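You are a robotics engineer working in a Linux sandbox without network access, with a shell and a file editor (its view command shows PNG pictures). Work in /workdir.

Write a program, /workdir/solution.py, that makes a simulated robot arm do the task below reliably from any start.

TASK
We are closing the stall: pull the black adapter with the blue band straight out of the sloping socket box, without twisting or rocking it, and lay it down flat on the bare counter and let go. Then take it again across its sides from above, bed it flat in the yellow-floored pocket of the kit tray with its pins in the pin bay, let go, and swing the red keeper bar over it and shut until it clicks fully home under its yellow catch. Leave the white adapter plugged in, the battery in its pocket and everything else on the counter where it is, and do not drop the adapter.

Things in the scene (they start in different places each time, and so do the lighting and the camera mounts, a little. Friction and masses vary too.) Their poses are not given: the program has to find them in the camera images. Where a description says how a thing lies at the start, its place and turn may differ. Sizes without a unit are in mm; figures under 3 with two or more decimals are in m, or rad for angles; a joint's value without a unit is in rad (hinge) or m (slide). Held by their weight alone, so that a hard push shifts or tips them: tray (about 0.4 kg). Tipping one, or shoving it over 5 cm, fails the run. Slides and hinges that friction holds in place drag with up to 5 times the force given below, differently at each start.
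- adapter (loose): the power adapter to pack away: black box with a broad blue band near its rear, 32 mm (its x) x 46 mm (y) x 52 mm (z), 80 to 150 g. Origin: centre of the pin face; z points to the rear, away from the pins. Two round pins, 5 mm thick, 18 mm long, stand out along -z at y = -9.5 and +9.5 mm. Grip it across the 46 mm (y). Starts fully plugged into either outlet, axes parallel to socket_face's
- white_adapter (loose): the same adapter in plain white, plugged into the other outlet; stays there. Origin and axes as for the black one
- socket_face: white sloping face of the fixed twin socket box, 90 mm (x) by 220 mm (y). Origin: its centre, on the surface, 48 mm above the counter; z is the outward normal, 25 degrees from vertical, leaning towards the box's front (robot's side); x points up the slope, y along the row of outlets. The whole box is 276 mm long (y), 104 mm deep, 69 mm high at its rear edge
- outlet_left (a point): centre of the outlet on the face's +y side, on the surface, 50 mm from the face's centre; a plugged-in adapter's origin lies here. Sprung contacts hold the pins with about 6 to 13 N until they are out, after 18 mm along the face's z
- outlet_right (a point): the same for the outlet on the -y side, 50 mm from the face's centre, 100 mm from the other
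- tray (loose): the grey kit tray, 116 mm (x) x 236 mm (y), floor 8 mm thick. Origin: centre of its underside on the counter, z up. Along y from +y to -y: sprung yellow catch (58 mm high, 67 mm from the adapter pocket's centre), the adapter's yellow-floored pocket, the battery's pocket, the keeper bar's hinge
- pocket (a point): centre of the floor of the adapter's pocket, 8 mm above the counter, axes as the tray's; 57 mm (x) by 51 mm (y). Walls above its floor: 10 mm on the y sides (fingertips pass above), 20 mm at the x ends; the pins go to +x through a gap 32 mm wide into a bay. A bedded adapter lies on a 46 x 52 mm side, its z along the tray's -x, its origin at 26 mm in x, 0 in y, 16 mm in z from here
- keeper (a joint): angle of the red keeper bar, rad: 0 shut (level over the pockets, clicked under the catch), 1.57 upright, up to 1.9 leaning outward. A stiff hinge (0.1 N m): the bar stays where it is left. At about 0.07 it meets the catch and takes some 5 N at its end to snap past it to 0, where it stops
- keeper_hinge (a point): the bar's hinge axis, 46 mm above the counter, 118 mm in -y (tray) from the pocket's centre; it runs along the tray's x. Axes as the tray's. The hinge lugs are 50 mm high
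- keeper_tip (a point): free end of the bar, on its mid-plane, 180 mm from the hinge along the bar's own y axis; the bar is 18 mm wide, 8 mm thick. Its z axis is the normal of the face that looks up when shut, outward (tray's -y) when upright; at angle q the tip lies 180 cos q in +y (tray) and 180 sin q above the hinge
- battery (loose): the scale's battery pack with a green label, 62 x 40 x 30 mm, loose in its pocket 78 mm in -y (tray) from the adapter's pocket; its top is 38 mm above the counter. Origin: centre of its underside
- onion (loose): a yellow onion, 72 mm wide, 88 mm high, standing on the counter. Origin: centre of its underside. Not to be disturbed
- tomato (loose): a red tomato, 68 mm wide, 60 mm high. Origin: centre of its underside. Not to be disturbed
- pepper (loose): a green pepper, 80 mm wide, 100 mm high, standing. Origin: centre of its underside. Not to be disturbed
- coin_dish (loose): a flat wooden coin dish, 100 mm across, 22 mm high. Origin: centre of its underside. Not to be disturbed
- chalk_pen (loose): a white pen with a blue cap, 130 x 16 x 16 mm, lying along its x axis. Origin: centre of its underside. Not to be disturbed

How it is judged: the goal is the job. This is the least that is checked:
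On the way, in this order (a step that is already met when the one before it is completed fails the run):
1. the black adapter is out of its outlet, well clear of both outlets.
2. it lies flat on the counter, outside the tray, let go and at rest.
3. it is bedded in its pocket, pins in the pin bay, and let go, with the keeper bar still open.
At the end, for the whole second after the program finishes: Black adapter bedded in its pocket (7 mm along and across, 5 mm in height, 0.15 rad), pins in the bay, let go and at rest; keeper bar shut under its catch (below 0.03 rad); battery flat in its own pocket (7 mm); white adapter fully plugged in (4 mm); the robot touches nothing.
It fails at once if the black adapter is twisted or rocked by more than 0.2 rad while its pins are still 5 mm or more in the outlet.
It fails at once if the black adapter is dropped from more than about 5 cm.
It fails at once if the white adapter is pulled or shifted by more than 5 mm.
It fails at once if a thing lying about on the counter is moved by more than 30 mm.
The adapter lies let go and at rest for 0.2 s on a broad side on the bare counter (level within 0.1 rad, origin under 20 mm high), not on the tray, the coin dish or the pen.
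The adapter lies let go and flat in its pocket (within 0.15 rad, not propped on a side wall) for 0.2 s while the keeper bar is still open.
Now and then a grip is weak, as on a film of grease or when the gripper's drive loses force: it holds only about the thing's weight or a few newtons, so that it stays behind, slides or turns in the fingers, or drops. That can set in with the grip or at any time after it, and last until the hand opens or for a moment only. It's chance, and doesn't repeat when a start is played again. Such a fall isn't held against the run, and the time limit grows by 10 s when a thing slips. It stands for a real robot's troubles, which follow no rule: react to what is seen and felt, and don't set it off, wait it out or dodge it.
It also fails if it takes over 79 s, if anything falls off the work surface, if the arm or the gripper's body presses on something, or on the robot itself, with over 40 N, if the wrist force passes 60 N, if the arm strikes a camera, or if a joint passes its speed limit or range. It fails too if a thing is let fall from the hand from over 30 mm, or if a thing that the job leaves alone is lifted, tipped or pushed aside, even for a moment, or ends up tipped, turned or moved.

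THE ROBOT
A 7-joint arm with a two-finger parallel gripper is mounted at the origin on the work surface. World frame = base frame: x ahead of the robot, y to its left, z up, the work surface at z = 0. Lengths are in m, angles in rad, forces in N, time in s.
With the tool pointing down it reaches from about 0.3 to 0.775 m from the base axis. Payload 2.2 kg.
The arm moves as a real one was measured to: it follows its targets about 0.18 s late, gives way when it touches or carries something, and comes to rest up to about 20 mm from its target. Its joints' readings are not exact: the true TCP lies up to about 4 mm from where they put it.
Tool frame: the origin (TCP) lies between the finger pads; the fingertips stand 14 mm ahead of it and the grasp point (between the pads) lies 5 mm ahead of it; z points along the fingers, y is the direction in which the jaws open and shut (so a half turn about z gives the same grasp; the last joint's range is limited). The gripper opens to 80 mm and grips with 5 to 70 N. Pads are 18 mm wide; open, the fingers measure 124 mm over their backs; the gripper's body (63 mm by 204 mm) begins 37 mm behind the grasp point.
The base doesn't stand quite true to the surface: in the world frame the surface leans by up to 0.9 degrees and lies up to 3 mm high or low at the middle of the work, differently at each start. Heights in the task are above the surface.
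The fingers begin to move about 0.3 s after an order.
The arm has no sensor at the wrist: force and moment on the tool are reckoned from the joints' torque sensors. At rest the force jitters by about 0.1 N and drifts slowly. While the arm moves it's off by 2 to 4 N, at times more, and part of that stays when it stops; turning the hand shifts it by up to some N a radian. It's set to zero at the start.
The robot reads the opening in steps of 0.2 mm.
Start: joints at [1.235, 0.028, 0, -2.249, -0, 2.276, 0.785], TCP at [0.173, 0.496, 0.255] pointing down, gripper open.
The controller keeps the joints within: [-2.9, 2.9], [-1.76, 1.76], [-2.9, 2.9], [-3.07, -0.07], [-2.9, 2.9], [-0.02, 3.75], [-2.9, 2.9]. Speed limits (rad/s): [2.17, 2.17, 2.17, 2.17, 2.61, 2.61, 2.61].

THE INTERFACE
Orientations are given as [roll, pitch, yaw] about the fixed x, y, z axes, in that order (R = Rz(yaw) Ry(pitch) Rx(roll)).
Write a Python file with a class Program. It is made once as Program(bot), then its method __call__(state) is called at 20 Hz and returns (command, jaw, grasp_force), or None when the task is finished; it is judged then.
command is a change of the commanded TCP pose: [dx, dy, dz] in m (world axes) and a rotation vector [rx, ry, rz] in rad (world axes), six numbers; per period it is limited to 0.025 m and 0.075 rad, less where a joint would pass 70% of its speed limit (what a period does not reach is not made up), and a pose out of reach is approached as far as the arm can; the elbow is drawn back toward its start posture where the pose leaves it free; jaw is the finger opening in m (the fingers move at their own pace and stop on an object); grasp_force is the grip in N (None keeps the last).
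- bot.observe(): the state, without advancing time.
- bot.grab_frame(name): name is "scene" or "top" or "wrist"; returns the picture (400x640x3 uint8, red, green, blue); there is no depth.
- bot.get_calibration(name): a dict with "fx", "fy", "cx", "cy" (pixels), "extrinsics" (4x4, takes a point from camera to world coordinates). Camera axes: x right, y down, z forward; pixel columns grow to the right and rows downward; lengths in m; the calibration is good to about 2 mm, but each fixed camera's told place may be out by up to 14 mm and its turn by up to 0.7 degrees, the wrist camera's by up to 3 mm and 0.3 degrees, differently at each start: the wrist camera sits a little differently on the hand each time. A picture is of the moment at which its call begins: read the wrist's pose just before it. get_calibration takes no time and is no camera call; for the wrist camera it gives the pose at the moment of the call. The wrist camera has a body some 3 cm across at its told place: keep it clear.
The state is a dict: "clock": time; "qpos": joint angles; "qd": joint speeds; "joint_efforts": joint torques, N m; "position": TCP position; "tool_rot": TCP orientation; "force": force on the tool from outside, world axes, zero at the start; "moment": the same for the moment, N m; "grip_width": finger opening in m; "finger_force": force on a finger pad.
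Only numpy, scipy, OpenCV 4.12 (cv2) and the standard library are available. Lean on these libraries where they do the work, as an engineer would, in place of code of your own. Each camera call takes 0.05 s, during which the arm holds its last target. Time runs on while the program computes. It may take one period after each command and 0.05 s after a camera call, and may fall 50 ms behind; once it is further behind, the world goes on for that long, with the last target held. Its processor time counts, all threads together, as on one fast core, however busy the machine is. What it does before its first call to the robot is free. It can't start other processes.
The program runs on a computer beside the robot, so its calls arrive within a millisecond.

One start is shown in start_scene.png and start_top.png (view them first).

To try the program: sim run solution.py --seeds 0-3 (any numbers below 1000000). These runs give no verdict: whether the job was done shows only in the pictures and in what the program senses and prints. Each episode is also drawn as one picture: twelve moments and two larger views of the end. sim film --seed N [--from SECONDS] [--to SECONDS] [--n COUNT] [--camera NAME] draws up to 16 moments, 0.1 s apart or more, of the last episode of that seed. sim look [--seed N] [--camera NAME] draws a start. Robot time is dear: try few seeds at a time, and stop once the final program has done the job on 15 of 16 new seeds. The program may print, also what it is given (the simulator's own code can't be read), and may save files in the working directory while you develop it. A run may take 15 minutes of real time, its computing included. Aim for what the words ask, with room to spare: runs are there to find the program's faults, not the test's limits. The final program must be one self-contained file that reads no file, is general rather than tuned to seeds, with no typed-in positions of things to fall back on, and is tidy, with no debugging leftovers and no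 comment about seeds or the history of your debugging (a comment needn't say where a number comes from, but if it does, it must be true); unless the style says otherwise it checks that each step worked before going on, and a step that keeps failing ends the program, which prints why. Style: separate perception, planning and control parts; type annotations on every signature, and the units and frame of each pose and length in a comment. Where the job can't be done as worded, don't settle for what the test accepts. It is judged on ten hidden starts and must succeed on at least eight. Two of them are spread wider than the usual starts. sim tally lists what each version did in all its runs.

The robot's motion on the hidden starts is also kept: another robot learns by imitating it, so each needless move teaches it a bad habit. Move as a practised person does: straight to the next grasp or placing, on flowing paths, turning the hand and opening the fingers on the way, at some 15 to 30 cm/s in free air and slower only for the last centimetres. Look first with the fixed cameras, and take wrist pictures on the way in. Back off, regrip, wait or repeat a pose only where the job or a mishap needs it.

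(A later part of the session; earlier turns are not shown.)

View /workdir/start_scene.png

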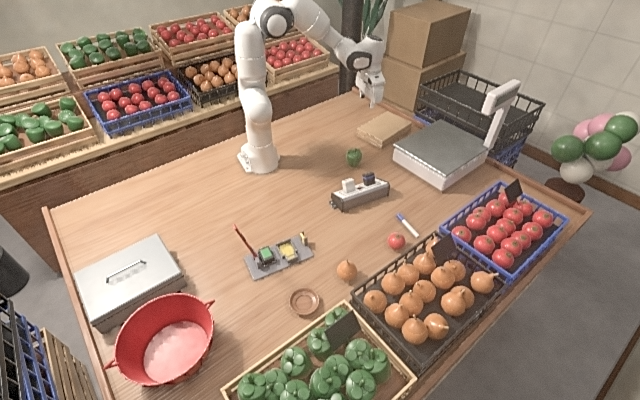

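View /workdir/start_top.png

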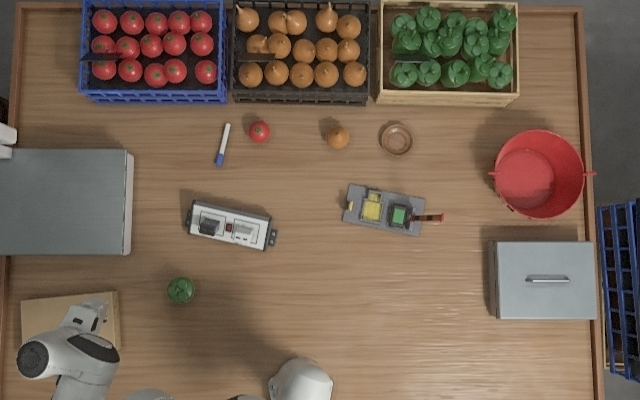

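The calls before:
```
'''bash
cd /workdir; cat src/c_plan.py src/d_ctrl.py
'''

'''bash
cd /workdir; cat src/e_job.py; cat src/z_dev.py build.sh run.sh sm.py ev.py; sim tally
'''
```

```text
# ======================================================================================
# Planning
# ======================================================================================

# Points (m, tool frame) on the body, the camera and the wrist, and on the open fingers.
BODY_POINTS = np.array(
    [*product((-0.032, 0.032), np.linspace(-BODY_HALF_WIDTH, BODY_HALF_WIDTH, 9), (BODY_FRONT, BODY_BACK)),
     *product((0.0,), (-BODY_HALF_WIDTH, -0.06, 0.06, BODY_HALF_WIDTH), (BODY_FRONT,)),
     (0.09, -0.008, -0.075), (0.07, -0.008, -0.06), *product((-0.06, 0.06), (-0.06, 0.06), (-0.16, -0.24))])
HAND_POINTS = np.vstack([BODY_POINTS, [(0.0, y, TIP_DEPTH) for y in (-0.05, -0.037, 0.037, 0.05)]])
STEEP = 1.2  # rad, of the keeper bar


def ground_height(scene: Scene, point: Array) -> float:
    """World z (m) of the counter at a world point (m), from its heights at the socket box and at the tray."""
    box, tray = scene.face[:3, 3] - UP * FACE[2, 3], scene.pocket[:3, 3] - UP * FLOOR_HEIGHT
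    weights = [1 / (np.linalg.norm((point - each)[:2]) + 1e-3) for each in (box, tray)]
    return float(np.average([box[2], tray[2]], weights=weights))


class Obstacles:
    """Level distances to everything that stands on the counter, by height."""

    def __init__(self, scene: Scene) -> None:
        box = scene.face @ inverse(FACE)
        self.ground = float(box[2, 3])  # m, world z
        solids = [  # world corners (m) and height above the counter (m); later ones are drawn over earlier ones
            (apply(scene.pocket, cuboid((*TRAY_LOW - 0.02, 0), (*TRAY_HIGH + 0.02, 0))), 0.0),
            (apply(box, cuboid((-0.07, -0.155, 0), (0.08, 0.155, 0))), 0.0),
            (apply(scene.pocket, cuboid((*TRAY_LOW, 0), (*TRAY_HIGH, 0))), FLOOR_HEIGHT),
            (apply(scene.pocket, cuboid((-0.035, -0.128, 0), (0.035, -0.058, 0))), 0.050),
            (apply(scene.pocket, CATCH_CORNERS), 0.058),
            (apply(box, cuboid((-0.046, -0.138, 0), (0.058, 0.138, 0))), 0.050),
            (apply(box, cuboid((0.0, -0.118, 0), (0.058, 0.118, 0))), 0.070),
            (apply(scene.outlet(-scene.side), ADAPTER_CORNERS), TALL_CLUTTER),
            (apply(scene.pocket, bar_corners(scene.keeper)), 0.230)]
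        heights = scene.clutter.copy()
        for corners, height in solids:
            cells = np.round((corners[:, 1::-1] - (COUNTER_YS[0], COUNTER_XS[0])) / CELL).astype(np.int32)
            cv2.fillConvexPoly(heights, cv2.convexHull(cells), height)
        self.levels = np.unique(heights)[1:]
        distances = [CELL * cv2.distanceTransform((heights < level).astype(np.uint8), cv2.DIST_L2, 3)
                     for level in self.levels]
        self.distances = np.stack(distances + [np.ones_like(distances[0])])

    def clearance(self, points: Array) -> Array:
        """Least level distance (m) of each set of world points (m) from things that come within 6 mm below them."""
        layer = np.searchsorted(self.levels + 0.006, points[..., 2] - self.ground)
        row = np.clip(((points[..., 0] - COUNTER_XS[0]) / CELL + 0.5).astype(int), 0, len(COUNTER_XS) - 1)
        column = np.clip(((points[..., 1] - COUNTER_YS[0]) / CELL + 0.5).astype(int), 0, len(COUNTER_YS) - 1)
        return self.distances[layer, row, column].min(-1)

    def hand_clearance(self, stances: Array, points: Array = HAND_POINTS) -> Array:
        """Least clearance (m) of tool-frame points (m) over the first axis of an array of stances."""
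        flat = stances.reshape(-1, 6)
        turns = Rotation.from_euler("ZYX", flat[:, 3:] * (1, -1, 1) + (0, 0, np.pi)).as_matrix()
        places = points @ turns.transpose(0, 2, 1) + flat[:, None, :3]
        return self.clearance(places).reshape(stances.shape[:-1]).min(0)


def raised(stance: Stance, height: float) -> Stance:
    """The stance, height (m) further up."""
    return stance + np.r_[UP * height, 0, 0, 0]


def grasp_pose(frame: Pose, point: Sequence[float], tilt: float) -> Pose:
    """Tool pose with the grasp point at a point (m) of a frame, the jaws along its y, tilted (rad) from its -z."""
    return frame @ stance_pose(np.r_[point, 0.0, tilt, 0.0]) @ shift(z=-GRASP_DEPTH)


def within_reach(tool: Pose) -> bool:
    """Whether the elbow stays well bent at this tool pose."""
    to_wrist = apply(tool, [0, 0, -0.206]) - UP * 0.333
    along = to_wrist @ tool[:3, 2]
    return bool(np.hypot(np.sqrt(to_wrist @ to_wrist - along ** 2) - 0.088, along) < 0.675)


def unplug_grasp(adapter: Pose) -> Pose:
    """Tool pose for pulling. The hand leans back, so that it clears the counter once the adapter lies flat."""
    for lean in np.radians([25, 20, 15, 10]):
        tool = grasp_pose(adapter, (0.003, 0.0, 0.029), -FACE_SLOPE - lean)
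        if within_reach(shift(z=0.08) @ tool):
            break
    return tool


def way_in(adapter: Pose, height: float) -> Stance:
    """Stance on the way to the unplugging grasp, height (m) above it, with the socket box in the wrist camera's view."""
    stance = pose_stance(unplug_grasp(adapter))
    return stance + height * np.array([0.15 * np.cos(stance[3]), 0.15 * np.sin(stance[3]), 1, 0, 1.3, 0])


def drawn_out(scene: Scene, adapter: Pose) -> float:
    """How far (m) the adapter's pin face stands off the socket face."""
    return float(apply(inverse(scene.face), adapter[:3, 3])[2])


def top_grasp(adapter: Pose, flipped: bool = False, tilt: float = 0.0) -> Stance:
    """Stance across the sides of a lying adapter, high enough for the fingertips to pass over the pocket's walls.

    The camera is on the side of the pins unless flipped; tilt is in rad.
    """
    heading = np.arctan2(-adapter[1, 2], -adapter[0, 2]) + np.pi * flipped
    frame = shift(*apply(adapter, ADAPTER_CENTRE)) @ turn("z", heading)
    return pose_stance(grasp_pose(frame, (0.0, 0.0, 0.008), tilt))


def wrist_allows(stance: Stance) -> bool:
    """Whether joints 6 and 7 stay in range at a stance near the counter."""
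    aside = stance[3] - np.arctan2(stance[1], stance[0])
    return bool(abs(aside - np.pi / 4) < 2.7 - abs(stance[4]) and stance[4] * np.cos(aside) < 0.15)


def choose_top_grasp(scene: Scene, adapter: Pose) -> tuple[bool, float]:
    """The plainest way (flipped, tilt in rad) to take a lying adapter that leaves the hand room."""
    obstacles = Obstacles(scene)
    options = []
    for rank, (tilt, flipped) in enumerate(product((0.0, 0.45, -0.45), (False, True))):
        stance = top_grasp(adapter, flipped, tilt)
        room = obstacles.hand_clearance(np.array([stance, raised(stance, 0.03)]))
        if wrist_allows(stance) and room > 0:
            options.append((min(room, 0.012) - 0.001 * rank, flipped, tilt))
    if not options:
        raise JobError("the adapter lies where the hand has no room to take it")
    return max(options)[1:]


def way_across(scene: Scene, start: Stance, goal: Stance) -> list[Stance]:
    """Stances from start to goal: straight if that is clear, else over whatever is in the way."""
    obstacles = Obstacles(scene)
    for height in obstacles.ground + np.array([0.0, 0.14, 0.27]):
        over = [raised(each, max(0.0, height - each[2])) for each in (start, goal)]
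        if obstacles.hand_clearance(np.linspace(*over, 16)[1:]) > 0.02:
            break
    return [*over, goal]


def laying_stance(spot: Array, ground: float, held: Pose) -> Stance:
    """Stance that sets the adapter (held: its pose in the tool frame) down as flat as the hand's tilt allows.

    spot is the world x, y (m) of its centre and the hand's yaw (rad); ground is the counter's world z (m).
    """
    tilt = np.clip(wrap(2 * np.arctan2(-held[2, 2], -held[0, 2])) / 2, -0.5, 0.96)
    stance = np.array([0.0, 0.0, 0.0, spot[2], tilt, 0.0])
    adapter = stance_pose(stance) @ held
    stance[:2] = spot[:2] - apply(adapter, ADAPTER_CENTRE)[:2]
    stance[2] = ground - apply(adapter, np.vstack([ADAPTER_CORNERS, PIN_CORNERS]))[:, 2].min()
    return stance


def arch(start: Stance, end: Stance, top: float) -> Array:
    """Stances along an arch from start to end (or to each of several ends) that rises to about world z = top (m)."""
    share = np.linspace(0, 1, 9)[1:].reshape(-1, *[1] * end.ndim)
    path = start + (end - start) * share
    level = np.interp(share, (0, 0.12, 0.8, 1), (0, 0.04, 0.96, 1))
    path[..., :2] = start[:2] + (end - start)[..., :2] * level
    path[..., 2:3] = (top + (start[2] - top) * np.clip(1 - share / 0.25, 0, 1) ** 2
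                      + (end[..., 2:3] - top) * np.clip(share / 0.45 - 0.55 / 0.45, 0, 1) ** 2)
    return path


def choose_spot(scene: Scene, start: Stance, held: Pose) -> tuple[Array, float]:
    """Where to lay the adapter (world x, y in m and the hand's yaw in rad), and the top of the way there (m, world z).

    A hand tilted away from the base would straighten the wrist and run joint 6 into its limit,
    so a tilted hand is turned to lean sideways.
    """
    obstacles = Obstacles(scene)
    model = laying_stance(np.zeros(3), obstacles.ground, held)
    turns = (1.3, 1.55) if abs(model[4]) > 0.25 else (0.0, 1.55)
    radius, bearing, aside = np.array(list(product(np.arange(0.36, 0.63, 0.03), np.arange(-0.5, 0.8, 0.06), turns))).T
    spots = np.c_[radius * np.cos(bearing), radius * np.sin(bearing), bearing + aside]
    centres = np.c_[spots[:, :2], np.full(len(spots), obstacles.ground)]
    room = obstacles.clearance(centres[:, None]) - 0.05
    usable = (room > 0) & (apply(inverse(scene.pocket), centres)[:, 1] > 0.05)
    if not usable.any():
        raise JobError("there is no bare counter to lay the adapter on")
    spots, room = spots[usable], room[usable]
    ends = np.tile(model, (len(spots), 1))
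    ends[:, 3] = spots[:, 2]
    ends[:, :2] = spots[:, :2] + model[0] * np.c_[np.cos(spots[:, 2]), np.sin(spots[:, 2])]
    points = np.vstack([HAND_POINTS, apply(held, ADAPTER_CORNERS)])
    upright = ends * (1, 1, 1, 1, 0, 0)
    room = np.minimum(room, obstacles.hand_clearance(np.array([ends, upright])))
    travel = np.linalg.norm(spots[:, :2] - start[:2], axis=1) + np.linalg.norm(spots[:, :2] - scene.pocket[:2, 3], axis=1)
    options = []
    for top in obstacles.ground + np.array([0.12, 0.17]):
        way = obstacles.hand_clearance(arch(start, raised(ends, 0.025), top)[1:], points)
        cost = (travel + 2 * top + 0.1 * np.abs(spots[:, 2] - start[3])
                + 200 * (np.maximum(0.05 - room, 0) ** 2 + np.maximum(0.035 - way, 0) ** 2))
        best = int(np.argmin(cost))
        options.append((cost[best], min(room[best], way[best]), spots[best], float(top)))
    _, margin, spot, top = min(options, key=lambda option: option[0])
    if margin < 0.005:
        raise JobError("there is no room for the hand to lay the adapter down")
    return spot, top


def bar_overlap(keeper: float, height: float) -> float:
    """How far (m) the hand must keep to +y of the pocket's centre to miss the bar, the TCP at height (m, pocket z)."""
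    rise = min(height - BODY_BACK - HINGE[2], BAR_LENGTH)
    inner_face = HINGE[1] + BAR_HALF_THICKNESS + rise / np.tan(min(keeper, np.pi / 2))
    return max(0.0, inner_face + BODY_HALF_WIDTH + 0.004)


def bedding_stance(scene: Scene, held: Pose, height: float) -> Stance:
    """Stance that holds the adapter height (m) above its bed; held is its pose in the tool frame.

    Where the bar leans over the pocket the hand leans away from it a little, and higher up it keeps aside.
    """
    lean = min(0.06, bar_overlap(scene.keeper, 0.05) / 0.11)
    aside = 0.0 if height < 0.03 else bar_overlap(scene.keeper, height + 0.03) - 0.11 * lean + 0.3 * (height - 0.03)
    bed = scene.pocket @ shift(0.0, aside, height + lean * ADAPTER_HALF[1]) @ turn("x", -lean) @ shift(y=-0.016 * lean)
    return pose_stance(bed @ LYING @ inverse(held))


def way_to_pocket(scene: Scene, start: Stance, held: Pose) -> Iterable[Stance]:
    """Stances that bring the held adapter over its pocket, above the catch: in one arch if that is clear."""
    end = bedding_stance(scene, held, 0.075)
    way = arch(start, end, end[2] + 0.015)
    clear = Obstacles(scene).hand_clearance(way[1:-2], np.vstack([BODY_POINTS, apply(held, ADAPTER_CORNERS)])) > 0.008
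    return way if clear else arch(start, end, end[2] + (0.06 if apply(inverse(scene.pocket), start[:3])[1] > 0.03 else 0.2))


def lookout(scene: Scene, start: Stance, adapter: Pose, height: float) -> Stance:
    """Upright stance from which to look for the adapter where it was lost: height (m) above the counter,
    or above the keeper bar if that is near."""
    stance = np.r_[apply(adapter, ADAPTER_CENTRE)[:2], ground_height(scene, adapter[:3, 3]) + height, start[3], 0, 0]
    return stance if Obstacles(scene).hand_clearance(stance[None]) > 0.02 else raised(stance, max(0.0, 0.26 - height))


def lies_on_counter(scene: Scene, adapter: Pose) -> bool:
    """Whether the adapter lies flat on the bare counter."""
    centre = apply(adapter, ADAPTER_CENTRE)
    local = apply(inverse(scene.pocket), centre)[:2]
    return bool(abs(adapter[2, 0]) > np.cos(0.1) and centre[2] - ground_height(scene, centre) < ADAPTER_HALF[0] + 0.008
                and ((local < TRAY_LOW - 0.015) | (local > TRAY_HIGH + 0.015)).any())


def fit_for_bedding(held: Pose) -> bool:
    """Whether the hand stays upright and above the walls and the catch when it beds an adapter held like this."""
    tool = LYING @ inverse(held)  # in the pocket frame
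    body = apply(tool, BODY_POINTS)[:, 2].min()
    return bool(tool[0, 0] > np.cos(0.25) and abs(tool[0, 3]) < 0.016
                and apply(tool, [0, 0, TIP_DEPTH])[2] > 0.011 and body > 0.053)


def is_bedded(scene: Scene, adapter: Pose) -> bool:
    """Whether the adapter lies flat in its pocket with its pins in the bay."""
    local = inverse(scene.pocket) @ adapter
    miss = apply(local, ADAPTER_CENTRE) - UP * ADAPTER_HALF[0]
    return bool(np.abs(miss).max() < 0.005 and abs(local[2, 0]) > np.cos(0.12) and -local[0, 2] > np.cos(0.14))


def tray_stance(scene: Scene, y: float, z: float, yaw: float = 0.0) -> Stance:
    """Upright stance on the bar's line; the TCP's y, z (m) and the yaw (rad) are in the pocket frame."""
    return pose_stance(scene.pocket @ stance_pose(np.array([0.0, y, z, yaw, 0.0, 0.0])))


def pinch_stance(scene: Scene, angle: float) -> Stance:
    """Stance that holds the bar by its edges near the tip at this angle (rad), on its way down from scene.keeper.

    A sideways push on the steep bar would slide the tray. So down to STEEP the hand turns with the bar, which
    gives the hinge its torque as a couple; from there the bar pivots between the pads and the hand comes upright.
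    """
    def pinch(angle: float, tilt: float) -> Pose:
        return grasp_pose(scene.pocket @ shift(*apply(bar_frame(angle), [0.0, 0.163, 0.0])) @ turn("z", np.pi / 2),
                          (0.0, 0.0, 0.0), tilt)

    sweep = max(0.0, scene.keeper - STEEP)
    first = sweep / 2 if within_reach(pinch(scene.keeper, sweep / 2)) else 0.0
    return pose_stance(pinch(angle, np.interp(angle, (0.3, STEEP, STEEP + sweep), (0.0, first - sweep, first))))


def way_to_bar(scene: Scene) -> list[Stance]:
    """Stances from above the pocket to just short of the pinch, the hand turning where it is clear of the bar."""
    short = raised(pinch_stance(scene, scene.keeper), 0.03)
    short[:3] += 0.03 * scene.pocket[:3, 1]
    height = apply(inverse(scene.pocket), short[:3])[2]
    return [tray_stance(scene, 0.03, 0.15, 0.3), tray_stance(scene, 0.0, height, 1.2), short]


def swing(scene: Scene, start: float, end: float) -> list[Stance]:
    """Stances that swing the pinched bar from start to end (rad), leaning on it while it is steep."""
    return [raised(pinch_stance(scene, angle), -np.interp(angle, (0.9, STEEP), (0.0, 0.006)))
            for angle in np.linspace(start, end, 9)] if start > end else []


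def toppling_way(scene: Scene, adapter: Pose) -> Array:
    """Stances of a rising push with the shut fingertips that tips a standing adapter onto a broad side."""
    obstacles = Obstacles(scene)
    centre = apply(adapter, ADAPTER_CENTRE)
    top = apply(adapter, ADAPTER_CORNERS)[:, 2].max()
    options = []
    for sign, half_turns in product((-1, 1), (0, 1)):
        ahead = sign * adapter[:3, 0] * (1, 1, 0)
        yaw = np.arctan2(ahead[1], ahead[0]) + np.pi * half_turns
        way = np.array([pose_stance(stance_pose(np.r_[(centre + along * ahead)[:2], top + TIP_DEPTH + rise, yaw, 0, 0]))
                        for along, rise in ((-0.038, -0.013), (-0.024, -0.013), (0.014, 0.002))])
        landing = np.r_[(centre + 0.045 * ahead)[:2], obstacles.ground]
        room = min(obstacles.hand_clearance(way, BODY_POINTS), obstacles.clearance(landing[None]) - 0.02, 0.08)
        if wrist_allows(way[0]) and room > 0:
            options.append((room - 0.005 * abs(way[0, 3] - np.pi / 4), way))
    if not options:
        raise JobError("the adapter stands where there is no room to tip it over")
    return max(options, key=lambda option: option[0])[1]


# ======================================================================================
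# Control
# ======================================================================================

PERIOD = 0.05  # s
FAST, BRISK, SLOW, CREEP = 0.26, 0.16, 0.07, 0.025  # m/s
TURN_RATE = 1.1  # rad/s
JOINT_RATES = np.array([1.1] * 4 + [1.4] * 3)  # rad/s, inside what the controller passes on
OPEN = 0.074  # m
FIRM, LIGHT = 50.0, 10.0  # N, grip
# Which parts of the stance are trimmed: all in free motion, none while the hand is held fast by something.
FREE, LEVEL, HELD = np.ones(6), np.array([1, 1, 0, 0, 0, 0]), np.zeros(6)
BUMP_FORCE = 15.0  # N, kept up for three periods
# The arm's links as modified Denavit-Hartenberg rows: a (m), d (m), alpha (rad).
LINKS = [shift(x=a) @ turn("x", alpha * np.pi / 2) @ shift(z=d) for a, d, alpha in (
    (0, 0.333, 0), (0, 0, -1), (0, 0.316, 1), (0.0825, 0, 1), (-0.0825, 0.384, -1), (0, 0, 1), (0.088, 0, 1))]


def jacobian(joints: Array, tcp: Array) -> Array:
    """Tool twist (world axes) per joint rate, at the joint angles (rad) and the TCP's world place (m)."""
    frame, frames = np.eye(4), []
    for link, angle in zip(LINKS, joints):
        frame = frame @ link @ turn("z", angle)
        frames.append(frame[:3, 2:])
    axes, origins = np.transpose(frames, (2, 0, 1))
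    return np.hstack([np.cross(axes, tcp - origins), axes]).T


class Arm:
    """Smooth tool motion. A lead point runs through the waypoints and a moving average of it rounds the corners.
    The joints' drag is fed forward, and what then remains of the arm's error is observed and trimmed out."""

    SMOOTHING = np.hanning(13)[1:-1] / np.hanning(13).sum()
    DELAYS = (0.14, 0.19, 0.24)  # s: the arm is where the mean of the orders given this long ago put it
    JOINT_LAGS = np.array([0.03, 0.07, 0.03, 0.09, 0.02, 0.05, 0.04])  # s, on top of that
    JOINT_INERTIA = np.array([0.005, 0.004, 0.003, 0.003, 0.0, 0.0, 0.0])  # rad behind per rad/s^2
    JOINT_FRICTION = np.array([0.002, 0.003, 0.001, 0.004, 0.009, 0.007, 0.012])  # rad that a moving joint stays behind
    TRIM_RATE = 0.25  # share of the observed error taken over each period

    def __init__(self, state: dict[str, Any]) -> None:
        self.sense(state)
        self.clock = state["clock"]  # s, up to which the motion has been worked out
        self.commanded = self.tool
        self.lead = self.target = pose_stance(self.tool)
        self.trail = deque([self.lead] * len(self.SMOOTHING), len(self.SMOOTHING))
        self.orders = deque([(-np.inf, self.lead)], 10)  # time (s) and trimmed stance
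        self.trim = np.zeros(6)  # added to the stance
        self.trimming = FREE
        self.slack = np.zeros(7)  # rad added to each joint against its friction
        self.velocity = self.acceleration = np.zeros(6)  # of the target, world axes: m and rad per s and s^2
        self.free_forces: deque[Array] = deque(maxlen=20)  # N, felt in the last second of free motion
        self.jaw = OPEN  # m
        self.grip = FIRM  # N

    def sense(self, state: dict[str, Any]) -> None:
        """Take in the robot's state."""
        self.state = state
        self.tool = shift(*state["position"]) @ turn("xyz", state["tool_rot"])
        self.opening = float(state["grip_width"])  # m
        self.squeeze = float(state["finger_force"])  # N
        self.force = np.asarray(state["force"])  # N, world axes
        self.jacobian = jacobian(state["qpos"], self.tool[:3, 3])

    def joint_motion(self, way: Stance) -> Array:
        """Joint motion (rad) for a change of the lead point, at the rates that hold where the lead point is now."""
        lead = stance_pose(self.lead)
        joints = self.state["qpos"] + np.linalg.pinv(self.jacobian) @ difference(lead, self.tool)
        return np.linalg.pinv(jacobian(joints, self.lead[:3])) @ difference(stance_pose(self.lead + way / 20), lead) * 20

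    def advance(self) -> None:
        """Work the motion out for one more period."""
        self.clock += PERIOD
        self.trail.append(self.lead)
        before, self.target = self.target, self.SMOOTHING @ np.array(self.trail)
        velocity = difference(stance_pose(self.target), stance_pose(before)) / PERIOD
        self.velocity, self.acceleration = velocity, (velocity - self.velocity) / PERIOD

    def command(self, now: float) -> tuple[Array, float, float]:
        """The order to the robot at time now (s)."""
        self.clock = now + PERIOD
        due = np.mean([next(stance for time, stance in reversed(self.orders) if time <= self.state["clock"] - delay)
                       for delay in self.DELAYS], axis=0)
        error = due - pose_stance(self.tool)
        error[3] = wrap(error[3])
        self.trim += self.TRIM_RATE * self.trimming * (error - self.trim)
        order, last = stance_pose(self.target + self.trim), stance_pose(self.orders[-1][1])
        self.orders.append((now, self.target + self.trim))
        to_joints = np.linalg.pinv(self.jacobian)
        self.slack = np.clip(self.slack + to_joints @ difference(order, last), -self.JOINT_FRICTION, self.JOINT_FRICTION)
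        drag = self.jacobian @ (self.slack + self.JOINT_LAGS * (to_joints @ self.velocity)
                                + self.JOINT_INERTIA * (to_joints @ self.acceleration))
        step = difference(displaced(order, drag), self.commanded)
        step /= max(1.0, np.linalg.norm(step[:3]) / 0.024, np.linalg.norm(step[3:]) / 0.072)
        self.commanded = displaced(self.commanded, step)
        return step, self.jaw, self.grip

    def follow(self, path: Iterable[Stance], speed: float, stop: Callable[[], bool] | None = None) -> Steps:
        """Run the lead point through the stances at speed (m/s); True if stop ended it. The arm trails behind."""
        left = PERIOD
        for goal in path:
            while True:
                way = goal - self.lead
                needed = max(np.linalg.norm(way[:3]) / speed, np.linalg.norm(way[3:]) / TURN_RATE,
                             np.abs(self.joint_motion(way) / JOINT_RATES).max())
                if needed <= left:
                    self.lead, left = goal, left - needed
                    break
                self.lead, left = self.lead + way * left / needed, PERIOD
                yield
                if stop is not None and stop():
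                    return True
        if left < PERIOD / 2:
            yield
        return False

    def move(self, goal: Stance, speed: float) -> Steps:
        """Run the lead point to one stance at speed (m/s)."""
        yield from self.follow([goal], speed)

    def until(self, done: Callable[[], bool], limit: float) -> Steps:
        """Let the motion run out until done, for limit (s) at most; whether it got done."""
        for _ in range(round(limit / PERIOD)):
            if done():
                return True
            yield
        return done()

    def miss(self) -> float:
        """Distance (m) of the hand from the lead point, a turn of 0.1 rad counting as 5 mm."""
        return float(np.linalg.norm(difference(stance_pose(self.lead), self.tool) * np.repeat([1, 0.05], 3)))

    def arrive(self, tolerance: float) -> Steps:
        """Let the hand catch up to within tolerance (m) of the lead point; whether it did."""
        return (yield from self.until(lambda: self.miss() < tolerance, 2.0))

    def halt(self) -> None:
        """Stop pressing on: make the place where the hand is its target."""
        self.target = np.r_[self.tool[:3, 3], self.target[3:]]
        self.brake()

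    def brake(self) -> None:
        """Drop the rest of the path: the hand runs out to its present target."""
        self.lead = self.target
        self.trail.extend([self.lead] * len(self.SMOOTHING))
        self.velocity = np.zeros(6)

    def bumped(self) -> bool:
        """Whether the hand has run into something while it should be moving freely."""
        if self.trimming is not FREE:
            self.free_forces.clear()
        self.free_forces.append(self.force)
        forces = np.array(self.free_forces)
        return bool(np.linalg.norm(forces[-3:] - forces[0], axis=1).min() > BUMP_FORCE)

    def touch_down(self, goal: Stance, force: float, beyond: float, speed: float = CREEP) -> Steps:
        """Go slowly down to goal and up to beyond (m) further, until something pushes back with force (N)."""
        recent: deque[float] = deque(maxlen=round((0.5 + force / 15) / PERIOD))

        def pressed() -> bool:
            recent.append(self.force[2])
            return self.force[2] - min(recent) > force

        touched = ((yield from self.follow([goal, raised(goal, -beyond)], speed, pressed))
                   or (yield from self.until(pressed, 0.5)))
        self.halt()
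        self.trimming = HELD
        return touched

    def close(self) -> Steps:
        """Shut the fingers until they stop; the hand is then held by what they grip."""
        self.jaw = 0.0
        before, widths = self.opening, deque([np.inf] * 2, 2)

        def stopped() -> bool:
            widths.append(self.opening)
            return self.opening < before - 0.002 and widths[0] - widths[-1] < 0.0005

        yield from self.until(stopped, 1.6)
        self.trimming = HELD

    def release(self, opening: float) -> Steps:
        """Open the fingers to opening (m); returns once they are off what they held."""
        self.jaw, clear = opening, min(opening - 0.002, self.opening + 0.005)
        yield from self.until(lambda: self.opening > clear, 1.2)
        self.trimming = FREE
```

```text
# ======================================================================================
# The job
# ======================================================================================

class Mishap(Exception):
    """The adapter is not where it should be; the message says what was noticed."""


class WeakGrip(Mishap):
    """The grip has proved weak while the adapter still rests where it was taken."""


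class Job:
    """The steps of the job. Each checks its result and returns the step to do next."""

    TRIES = 5  # of any one step

    def __init__(self, bot: Any, arm: Arm) -> None:
        self.bot, self.arm = bot, arm
        calibration = bot.get_calibration("top")
        self.mount = inverse(arm.tool) @ bot.get_calibration("wrist")["extrinsics"]  # wrist camera in the tool frame
        view = self.look()
        view.hidden[:] = 0
        self.mount = calibrate_hand_camera(view, arm.tool, arm.opening)
        self.scene = survey(View(bot.grab_frame("top"), calibration, np.asarray(calibration["extrinsics"])))
        self.adapter = self.scene.outlet(self.scene.side)  # where it was last known to be
        self.held: Pose | None = None  # the adapter in the tool frame while it is gripped
        self.gripped_at = np.zeros(3)  # m, world: the TCP when the fingers last closed on it
        self.grasp = (False, 0.0)  # how to take it from above: flipped, tilt (rad)
        self.unplugged = False
        self.laid = False  # whether it has lain flat and free on the counter

    def run(self) -> Steps:
        """Do the whole job."""
        tries: Counter[str] = Counter()
        step = self.approach_socket
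        while step is not None:
            tries[step.__name__] += 1
            if tries[step.__name__] > self.TRIES:
                raise JobError(f"the step '{step.__name__}' keeps failing")
            try:
                step = yield from step()
            except WeakGrip as mishap:
                self.report(str(mishap))
                self.arm.halt()
                yield from self.let_go(OPEN)
                step = self.take if self.unplugged else self.unplug
            except Mishap as mishap:
                self.report(str(mishap))
                step = self.find_adapter

    # ---- Looking and feeling ----

    def report(self, news: str) -> None:
        """Say what has gone wrong, and when."""
        print(f"{self.arm.clock:.1f} s: {news}")

    def look(self) -> View:
        """A wrist picture, the fingers masked."""
        self.arm.sense(self.bot.observe())
        view = View(self.bot.grab_frame("wrist"), self.bot.get_calibration("wrist"), self.arm.tool @ self.mount)
        view.hidden = view.masked(finger_solids(self.arm.tool, self.arm.opening))
        return view

    def trouble(self) -> Mishap | None:
        """The watch kept in every period: is the adapter still between the fingers, and the way free?"""
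        if self.held is not None:
            self.adapter = self.arm.tool @ self.held
            if abs(self.arm.opening - 2 * ADAPTER_HALF[1]) > 0.005:
                self.held = None
                self.arm.brake()
                return Mishap("the fingers have lost the adapter")
            if self.arm.squeeze < FIRM / 3 and np.linalg.norm(self.arm.tool[:3, 3] - self.gripped_at) < 0.003:
                return WeakGrip("the grip has lost its force")
        if self.arm.bumped():
            self.arm.halt()
            return Mishap("the hand has run into something")
        return None

    def check_hold(self, view: View) -> None:
        """Measure how the adapter sits between the fingers."""
        fit = held_adapter(view, self.arm.tool @ self.held)
        if fit.support > ADAPTER_FOUND:
            self.held = inverse(self.arm.tool) @ fit.pose
        self.adapter = self.arm.tool @ self.held

    def grip(self) -> Steps:
        """Close on the adapter as the hand gets there; the pads centre it and set it square."""
        if not (yield from self.arm.arrive(0.007)):
            raise Mishap("the hand did not get to the adapter")
        yield from self.arm.close()
        self.gripped_at = self.arm.tool[:3, 3]
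        centre = inverse(self.arm.tool) @ self.adapter @ shift(*ADAPTER_CENTRE)
        square = Rotation.align_vectors([[0, np.sign(centre[1, 1]), 0]], [centre[:3, 1]])[0].as_rotvec()
        self.held = displaced(centre, np.r_[0, -centre[1, 3], 0, square]) @ shift(*-ADAPTER_CENTRE)

    def pull(self, end: Stance, distance: float) -> Steps:
        """Pull towards end until the hand has come distance (m) from where it gripped."""
        def there() -> bool:
            return bool(np.linalg.norm(self.arm.tool[:3, 3] - self.gripped_at) > distance)

        if not ((yield from self.arm.follow([end], 0.05, there)) or (yield from self.arm.until(there, 1.0))):
            raise JobError("the adapter is stuck in its outlet")

    def let_go(self, opening: float) -> Steps:
        """Open the fingers to opening (m)."""
        self.held = None
        yield from self.arm.release(opening)

    # ---- The steps ----

    def approach_socket(self) -> Steps:
        """Come down over the plugged adapter, measuring the socket box on the way."""
        arm, scene = self.arm, self.scene
        yield from arm.move(way_in(self.adapter, 0.14), FAST)
        for height in (0.085, 0.05):
            yield from arm.move(way_in(self.adapter, height), BRISK)
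            update_socket(self.look(), scene)
            self.adapter = scene.outlet(scene.side)
        return self.unplug if scene.socket_seen else self.approach_socket

    def unplug(self) -> Steps:
        """Grip the adapter and pull it straight out along its pins."""
        arm, scene = self.arm, self.scene
        yield from arm.move(way_in(self.adapter, 0.02), BRISK)
        yield from arm.move(way_in(self.adapter, 0.01), SLOW)
        view = self.look()
        update_socket(view, scene)
        fit = plugged_adapter(view, scene.outlet(scene.side))
        if fit.support < ADAPTER_FOUND:
            raise Mishap("the black adapter is not in its outlet")
        self.adapter = scene.outlet(scene.side) @ shift(z=max(0.0, drawn_out(scene, fit.pose)))
        yield from arm.move(way_in(self.adapter, 0.0), SLOW)
        yield from self.grip()
        end = arm.lead + np.r_[0.06 * scene.face[:3, 2], 0, 0, 0]
        yield from self.pull(end, 0.008)
        fit = plugged_adapter(self.look(), scene.outlet(scene.side))
        if fit.support > ADAPTER_FOUND and drawn_out(scene, self.adapter) - drawn_out(scene, fit.pose) > 0.005:
            raise WeakGrip("the adapter slips through the fingers and stays plugged in")
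        yield from self.pull(end, 0.030)
        self.check_hold(self.look())
        yield from arm.move(end, SLOW)
        if not (yield from arm.until(lambda: drawn_out(scene, self.adapter) > PIN_LENGTH + 0.003, 1.0)):
            raise Mishap("the pins did not come clear")
        arm.trimming, self.unplugged = FREE, True
        return self.lay_down

    def lay_down(self) -> Steps:
        """Lay the held adapter flat on bare counter, let go, and swing the hand upright above it."""
        arm, scene = self.arm, self.scene
        spot, top = choose_spot(scene, arm.lead, self.held)
        ground = ground_height(scene, np.r_[spot[:2], 0.0])
        yield from arm.follow(arch(arm.lead, raised(laying_stance(spot, ground, self.held), 0.035), top), FAST)
        self.check_hold(self.look())
        goal = laying_stance(spot, ground, self.held)
        yield from arm.move(raised(goal, 0.010), SLOW)
        if not (yield from arm.touch_down(goal, 4.0, 0.03)):
            raise JobError("the counter cannot be felt")
        yield from self.let_go(OPEN)
        ground = apply(self.adapter, ADAPTER_CORNERS)[:, 2].min()
        heading = np.arctan2(-self.adapter[1, 2], -self.adapter[0, 2])
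        self.adapter = shift(*apply(self.adapter, ADAPTER_CENTRE)[:2], ground) @ turn("z", heading) @ LYING
        self.grasp = choose_top_grasp(scene, self.adapter)
        above = raised(top_grasp(self.adapter, *self.grasp), 0.04)
        if abs(above[3] - arm.lead[3]) > 0.3:
            yield from arm.move(raised(arm.lead, 0.07), BRISK)
            yield from arm.follow(way_across(scene, arm.lead, raised(above, 0.04)), FAST)
        else:
            yield from arm.follow([raised(arm.lead + 0.3 * (above - arm.lead), 0.012), above], BRISK)
        return self.take

    def take(self) -> Steps:
        """Take the lying adapter across its sides from above."""
        arm, scene = self.arm, self.scene
        yield from arm.move(raised(top_grasp(self.adapter, *self.grasp), 0.02), SLOW)
        fit = resting_adapter(self.look(), self.adapter)
        if fit.support < ADAPTER_FOUND - 0.1:
            raise Mishap("the adapter is not lying where it was left")
        self.adapter = fit.pose
        self.laid |= lies_on_counter(scene, fit.pose)
        yield from arm.move(top_grasp(self.adapter, *self.grasp), SLOW)
        yield from self.grip()
        arm.trimming = FREE
        yield from arm.move(raised(arm.lead, 0.025), BRISK)
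        return self.bed if self.laid and fit_for_bedding(self.held) else self.lay_down

    def bed(self) -> Steps:
        """Carry the adapter to its pocket, lower it in and let go."""
        arm, scene = self.arm, self.scene
        yield from arm.follow(way_to_pocket(scene, arm.lead, self.held), FAST)
        for height, speed in ((0.055, 0.1), (0.035, SLOW), (0.026, SLOW)):
            yield from arm.move(bedding_stance(scene, self.held, height), speed)
            if height < 0.03:
                yield from arm.arrive(0.012)
            view = self.look()
            self.check_hold(view)
            update_tray(view, scene, self.adapter)
            if not fit_for_bedding(self.held):
                self.report("the adapter has shifted in the fingers")
                yield from arm.move(raised(arm.lead, 0.05), BRISK)
                return self.lay_down
        if not scene.tray_seen:
            return self.bed
        yield from arm.move(bedding_stance(scene, self.held, 0.024), SLOW)
        yield from arm.until(lambda: np.linalg.norm(arm.tool[:2, 3] - arm.lead[:2]) < 0.002, 1.5)
        yield from arm.move(bedding_stance(scene, self.held, 0.008), 0.04)
        goal = bedding_stance(scene, self.held, 0.0)
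        yield from arm.touch_down(goal, 4.0, 0.010)
        if arm.tool[2, 3] > goal[2] + 0.005:
            self.report("the adapter stands on a wall of the pocket")
            arm.trimming = FREE
            yield from arm.move(raised(arm.lead, 0.03), SLOW)
            return self.bed
        yield from self.let_go(0.058)
        yield from arm.move(raised(arm.lead, 0.022), SLOW)
        yield from arm.move(tray_stance(scene, bar_overlap(scene.keeper, 0.1) + 0.010, 0.1), BRISK)
        fit = resting_adapter(self.look(), scene.pocket @ LYING, TOP_EDGES)
        if fit.support < ADAPTER_FOUND - 0.1 or not is_bedded(scene, fit.pose):
            raise Mishap("the adapter does not lie flat in its pocket")
        self.adapter = fit.pose
        return self.approach_keeper

    def approach_keeper(self) -> Steps:
        """Bring the open fingers to the tip of the bar, measuring its angle on the way."""
        arm, scene = self.arm, self.scene
        arm.jaw = 0.05
        yield from arm.follow(way_to_bar(scene), FAST)
        yield from arm.move(raised(pinch_stance(scene, scene.keeper), 0.015), BRISK)
        scene.keeper = keeper_angle(self.look(), scene.pocket, scene.keeper + steps(0.1, 0.01))
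        return self.shut_keeper

    def shut_keeper(self) -> Steps:
        """Pinch the bar, swing it over and press it past its catch."""
        arm, scene = self.arm, self.scene
        yield from arm.move(pinch_stance(scene, scene.keeper), SLOW)
        yield from arm.arrive(0.007)
        yield from arm.close()
        home = pinch_stance(scene, 0.0)
        if arm.opening > 0.012:
            arm.trimming = LEVEL
            yield from arm.follow(swing(scene, scene.keeper, STEEP), 0.13)
            arm.grip = LIGHT
            yield from arm.follow(swing(scene, min(scene.keeper, STEEP), 0.18), BRISK)
            arm.grip = FIRM
            yield from arm.touch_down(home, 15.0, 0.03, 0.04)
        short = arm.tool[2, 3] - home[2]
        yield from arm.release(0.04)
        yield from arm.move(raised(arm.lead, 0.06), BRISK)
        yield from arm.arrive(0.015)
        scene.keeper = keeper_angle(self.look(), scene.pocket, np.arange(-0.02, 2.0, 0.01))
        if short < 0.005 and scene.keeper < 0.04:
            return None
        self.report("the keeper bar is not home")
        return self.shut_keeper

    # ---- Steps after a mishap ----

    def find_adapter(self) -> Steps:
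        """Back off, look for the adapter, and go on from however it lies."""
        arm, scene = self.arm, self.scene
        arm.trimming = HELD
        if self.held is not None:
            yield from arm.move(raised(arm.lead, 0.04), SLOW)
            arm.trimming = FREE
            return self.lay_down
        if arm.opening > ADAPTER_HALF[0] and arm.squeeze > 1:
            yield from self.let_go(OPEN)
        arm.jaw, arm.trimming = OPEN, FREE
        if not self.unplugged:
            yield from arm.move(way_in(scene.outlet(scene.side), 0.07), BRISK)
            yield from arm.arrive(0.01)
            fit = plugged_adapter(self.look(), scene.outlet(scene.side))
            if fit.support > ADAPTER_FOUND:
                self.adapter = fit.pose
                return self.unplug
            self.unplugged = True
        ground = ground_height(scene, self.adapter[:3, 3])
        yield from arm.move(raised(arm.lead, 0.04), BRISK)
        for height in (0.17, 0.28, 0.40):
            yield from arm.follow(way_across(scene, arm.lead, lookout(scene, arm.lead, self.adapter, height)), FAST)
            yield from arm.arrive(0.02)
            fit = stray_adapter(self.look(), ground)
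            if fit.support > ADAPTER_FOUND:
                break
        else:
            raise JobError("the adapter is nowhere to be seen")
        self.adapter = fit.pose
        if self.laid and is_bedded(scene, fit.pose):
            return self.approach_keeper
        if abs(fit.pose[2, 0]) < np.cos(0.7):
            return self.topple
        self.grasp = choose_top_grasp(scene, self.adapter)
        yield from arm.follow(way_across(scene, arm.lead, raised(top_grasp(self.adapter, *self.grasp), 0.07)), FAST)
        yield from arm.move(raised(arm.lead, -0.03), BRISK)
        return self.take

    def topple(self) -> Steps:
        """Tip an adapter that has come to rest on its rear or a narrow side over onto a broad side."""
        arm = self.arm
        way = toppling_way(self.scene, self.adapter)
        arm.jaw = 0.0
        yield from arm.follow(way_across(self.scene, arm.lead, raised(way[0], 0.06)), FAST)
        yield from arm.move(way[0], SLOW)
        yield from arm.arrive(0.004)
        yield from arm.follow(way[1:], 0.05)
        yield from arm.arrive(0.005)
        return self.find_adapter


class Program:
    """Runs the job, one control period per call."""

    def __init__(self, bot: Any) -> None:
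        self.bot = bot
        self.arm = Arm(bot.observe())
        self.script = self.run()

    def __call__(self, state: dict[str, Any]) -> tuple[Array, float, float] | None:
        self.arm.sense(state)
        try:
            self.step()
            if self.bot.observe()["clock"] > self.arm.clock - PERIOD / 2:  # a picture took a period: make it up
                self.step()
        except StopIteration:
            print("Done: the adapter is packed and the keeper bar is shut.")
            return None
        except JobError as error:
            print(f"Stopped: {error}.")
            return None
        return self.arm.command(self.bot.observe()["clock"])

    def run(self) -> Steps:
        """Survey the counter, then do the job, interrupting it when there is trouble."""
        job = Job(self.bot, self.arm)
        routine = job.run()
        mishap = None
        while (routine.throw(mishap) if mishap else next(routine, True)) is None:
            yield
            mishap = job.trouble()

    def step(self) -> None:
        """Advance the job and the motion by one period."""
        next(self.script)
        self.arm.advance()

# ---------------- dev harness ----------------
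import pickle as _pk, time as _tm, sys as _sys
_LOG={'ticks':[],'fits':[],'views':[],'ev':[]}
_cur={}
def _wrap(name):
    f=globals()[name]
    def g(*a,**k):
        t=_tm.process_time();r=f(*a,**k);dt=(_tm.process_time()-t)*1000
        s=''
        if isinstance(r,Fit): s='sup %.2f n %d'%(r.support,r.count)
        elif name.startswith('update'):
            sc=a[1];P=sc.face if 'sock' in name else sc.pocket
            s='%s sup %.2f n %d %s %s'%(r,_LOG['fits'][-1][3],_LOG['fits'][-1][4],(P[:3,3]*1000).round(1),np.degrees(Rotation.from_matrix(P[:3,:3]).as_euler('xyz')).round(1))
        elif name in('choose_spot','keeper_angle','choose_top_grasp'): s=str(r)
        if isinstance(r,Fit):
            P=inverse(_cur['arm'].tool)@r.pose if name=='held_adapter' else r.pose
            s+=' %s zaxis %s'%((apply(P,ADAPTER_CENTRE)*1000).round(1),P[:3,2].round(3))
            _LOG['fits'].append((len(_LOG['views'])-1,'A',r.pose,r.support,r.count))
        _LOG['ev'].append('%.2f v%d %s %dms %s'%(_cur['arm'].state['clock'],len(_LOG['views'])-1,name,dt,s));return r
    globals()[name]=g
for _n in 'update_socket update_tray held_adapter resting_adapter plugged_adapter stray_adapter choose_spot keeper_angle choose_top_grasp'.split(): _wrap(_n)
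_refine=refine
def refine(view,edges,*a):
    r=_refine(view,edges,*a)
    if edges is SOCKET_EDGES or edges is TRAY_EDGES: _LOG['fits'].append((len(_LOG['views'])-1,'S' if edges is SOCKET_EDGES else 'T',r.pose,r.support,r.count))
    return r
_look=Job.look
def look(self,*a,**k):
    _cur['job']=self;v=_look(self,*a,**k);_LOG['views'].append(dict(rgb=v.rgb,camera=v.camera,hidden=v.hidden,tool=self.arm.tool,t=self.arm.state['clock'],opening=self.arm.opening,cal=self.bot.get_calibration('wrist'),held=getattr(self,'held',None)));return v
Job.look=look
_P=Program
class Program(_P):
    def __init__(s,bot):
        super().__init__(bot);_cur['arm']=s.arm;s.phase=None
    def __call__(s,st):
        try: r=super().__call__(st)
        except Exception:
            import traceback;print(traceback.format_exc());r=None
        g=s.script.gi_frame.f_locals.get('routine') if s.script.gi_frame else None;names=[]
        while g is not None and g.gi_frame is not None: names.append(g.gi_code.co_name);g=g.gi_yieldfrom
        ph='/'.join(names[1:])
        if names[1:2]!=s.phase: s.phase=names[1:2];_LOG['ev'].append('%.2f == %s'%(st['clock'],s.phase))
        a=s.arm;_LOG['ticks'].append(dict(st=st,ph=ph,lead=a.lead.copy(),exp=next((k['tg'] for k in _LOG['ticks'][::-1] if k['tc']<=st['clock']-.19),a.target),tg=a.target.copy(),cmd=a.commanded.copy(),tc=a.clock-.05,trim=a.trim.copy(),jaw=a.jaw))
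        if r is not None and 'inject' in globals(): r=inject(s,st,ph,r)
        if r is None:
            _LOG['scene']=vars(_cur['job'].scene)
            c=s.bot.get_calibration('top');_LOG['end']={n:s.bot.grab_frame(n) for n in('top','wrist','scene')}
            _pk.dump(_LOG,open('/workdir/data/run_%d.pkl'%(_tm.time()*1000),'wb'))
        return r
cat src/a_head.py src/b_perc.py src/c_plan.py src/d_ctrl.py src/e_job.py > solution.py
cat solution.py src/z_dev.py $1 > dev.py
# run.sh "seeds" [inject file]
sh build.sh $2
for s in $1; do sim run dev.py --seeds $s | grep -v '^1 run'; mv data/run_*.pkl data/r$s.pkl; done
import pickle,sys,numpy as np,cv2,solution as S
from solution import *
from dv import *
np.set_printoptions(precision=1,suppress=True,linewidth=220)
ims=[]
for s in sys.argv[1:]:
    L=pickle.load(open(f'data/r{s}.pkl','rb'));sc=Scene(**L['scene']);v=L['views'][-1];V=View(v['rgb'],v['cal'],v['camera']);V.hidden=v['hidden']
    P=sc.pocket;f=refine(V,TRAY_EDGES[:140],slide_search(V,TRAY_EDGES,P,.02,V.hidden),(.01,.01,.001,.002,.002,.05),8,V.masked([apply(P,CATCH_CORNERS),apply(P,bar_corners(0)),apply(P@LYING,ADAPTER_CORNERS)]))
    A=[x for x in L['fits'] if x[1]=='A'][-1][2];loc=inverse(P)@A
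    sup={}
    for e in L['ev']:
        w=e.split()
        if 'sup' in w: sup.setdefault(w[2][:10],[]).append(w[w.index('sup')+1][1:])
    K=L['ticks'];F=np.array([k['st']['force'] for k in K]);ph={}
    for i,k in enumerate(K):
        if i>4 and not any('touch' in j['ph'] or 'let_go' in j['ph'] for j in K[i-4:i+1]): ph.setdefault(k['ph'].split('/')[0][:6],[]).append(np.linalg.norm(F[i]-F[i-4]))
    q=[e.split()[-1][:5] for e in L['ev'] if 'keeper_angle' in e]
    print(s,'T %.1f'%K[-1]['st']['clock'],'q',q,'tray moved',(inverse(P)@f.pose)[:2,3]*1000,'%.1fdeg'%np.degrees(yaw_of(inverse(P)@f.pose)),'bed',(apply(loc,ADAPTER_CENTRE)-[0,0,.016])*1000,'%.1fdeg'%np.degrees(yaw_of(loc)),'dF',{k:round(float(max(x)),1) for k,x in ph.items() if k})
    print('    ',' | '.join(k+' '+' '.join(x) for k,x in sup.items()))
    ims.append(np.hstack([cv2.resize(v['rgb'][:,:,::-1],(512,320)),cv2.resize(L['end']['top'][90:290,130:490,::-1],(576,320))]));cv2.putText(ims[-1],s,(5,20),0,.7,(255,255,255),2)
cv2.imwrite('m.png',grid(ims,2))
import pickle,sys,numpy as np,cv2,solution as S
from dv import *
np.set_printoptions(precision=1,suppress=True,linewidth=200)
L=pickle.load(open(f'data/r{sys.argv[1]}.pkl','rb'))
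print('\n'.join(L['ev']))
ims=[]
for i,v in enumerate(L['views']):
    V=S.View(v['rgb'],v['cal'],v['camera']);last={}
    for f in L['fits']:
        if f[0]==i:last[f[1]]=f[2]
    if i==0: continue
    im=draw(S,V,[({'S':S.SOCKET_EDGES,'T':S.TRAY_EDGES,'A':S.ADAPTER_EDGES}[k],p,(0,255,0) if k=='A' else (0,0,255)) for k,p in last.items()],sc=1,hidden=v['hidden'])
    cv2.putText(im,'v%d %.1f'%(i,v['t']),(5,20),0,.6,(255,255,255),2);ims.append(im)
cv2.imwrite('m.png',grid(ims,3))
if len(sys.argv)>2:
    a,b=float(sys.argv[2]),float(sys.argv[3])
    for k in L['ticks'][::int(sys.argv[4]) if len(sys.argv)>4 else 2]:
        st=k['st']
        if a<=st['clock']<=b:
            T=S.shift(*st['position'])@S.turn('xyz',st['tool_rot']);e=S.difference(T,S.stance_pose(k['exp']))
            print('%.2f'%st['clock'],k['ph'][-24:].ljust(24),st['position']*1000,'e',e[:3]*1000,np.degrees(e[3:]),'trim',k['trim'][:3]*1000,'F',st['force'],'w %.1f %.0f'%(st['grip_width']*1000,st['finger_force']),'qd %.1f'%np.abs(st['qd']).max())
version 1, cap.py: 1 runs, on seeds 0; peak wrist force 0 N, highest fall 0 mm, largest shift of a thing to be left alone 0 mm
version 2, cap.py: 16 runs, on seeds 0-15; peak wrist force 0 N, highest fall 0 mm, largest shift of a thing to be left alone 0 mm
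version 3, ex.py: 1 runs, on seeds 0; peak wrist force 1 N, highest fall 0 mm, largest shift of a thing to be left alone 0 mm
version 4, dev.py: 1 runs, on seeds 0; peak wrist force 12 N, highest fall 0 mm, largest shift of a thing to be left alone 0 mm
version 5, sid.py: 1 runs, on seeds 1; peak wrist force 2 N, highest fall 0 mm, largest shift of a thing to be left alone 0 mm
version 6, dev.py: 1 runs, on seeds 0; peak wrist force 7 N, highest fall 1 mm, largest shift of a thing to be left alone 0 mm
version 7, dev.py: 1 runs, on seeds 0; peak wrist force 10 N, highest fall 0 mm, largest shift of a thing to be left alone 0 mm
version 8, dev.py: 1 runs, on seeds 3; peak wrist force 25 N, highest fall 0 mm, largest shift of a thing to be left alone 0 mm
version 9, dev.py: 4 runs, on seeds 0,4,6,9; peak wrist force 26 N, highest fall 1 mm, largest shift of a thing to be left alone 0 mm
version 10, dev.py: 1 runs, on seeds 9; peak wrist force 20 N, highest fall 0 mm, largest shift of a thing to be left alone 0 mm
The program as it stands hasn't run.
```

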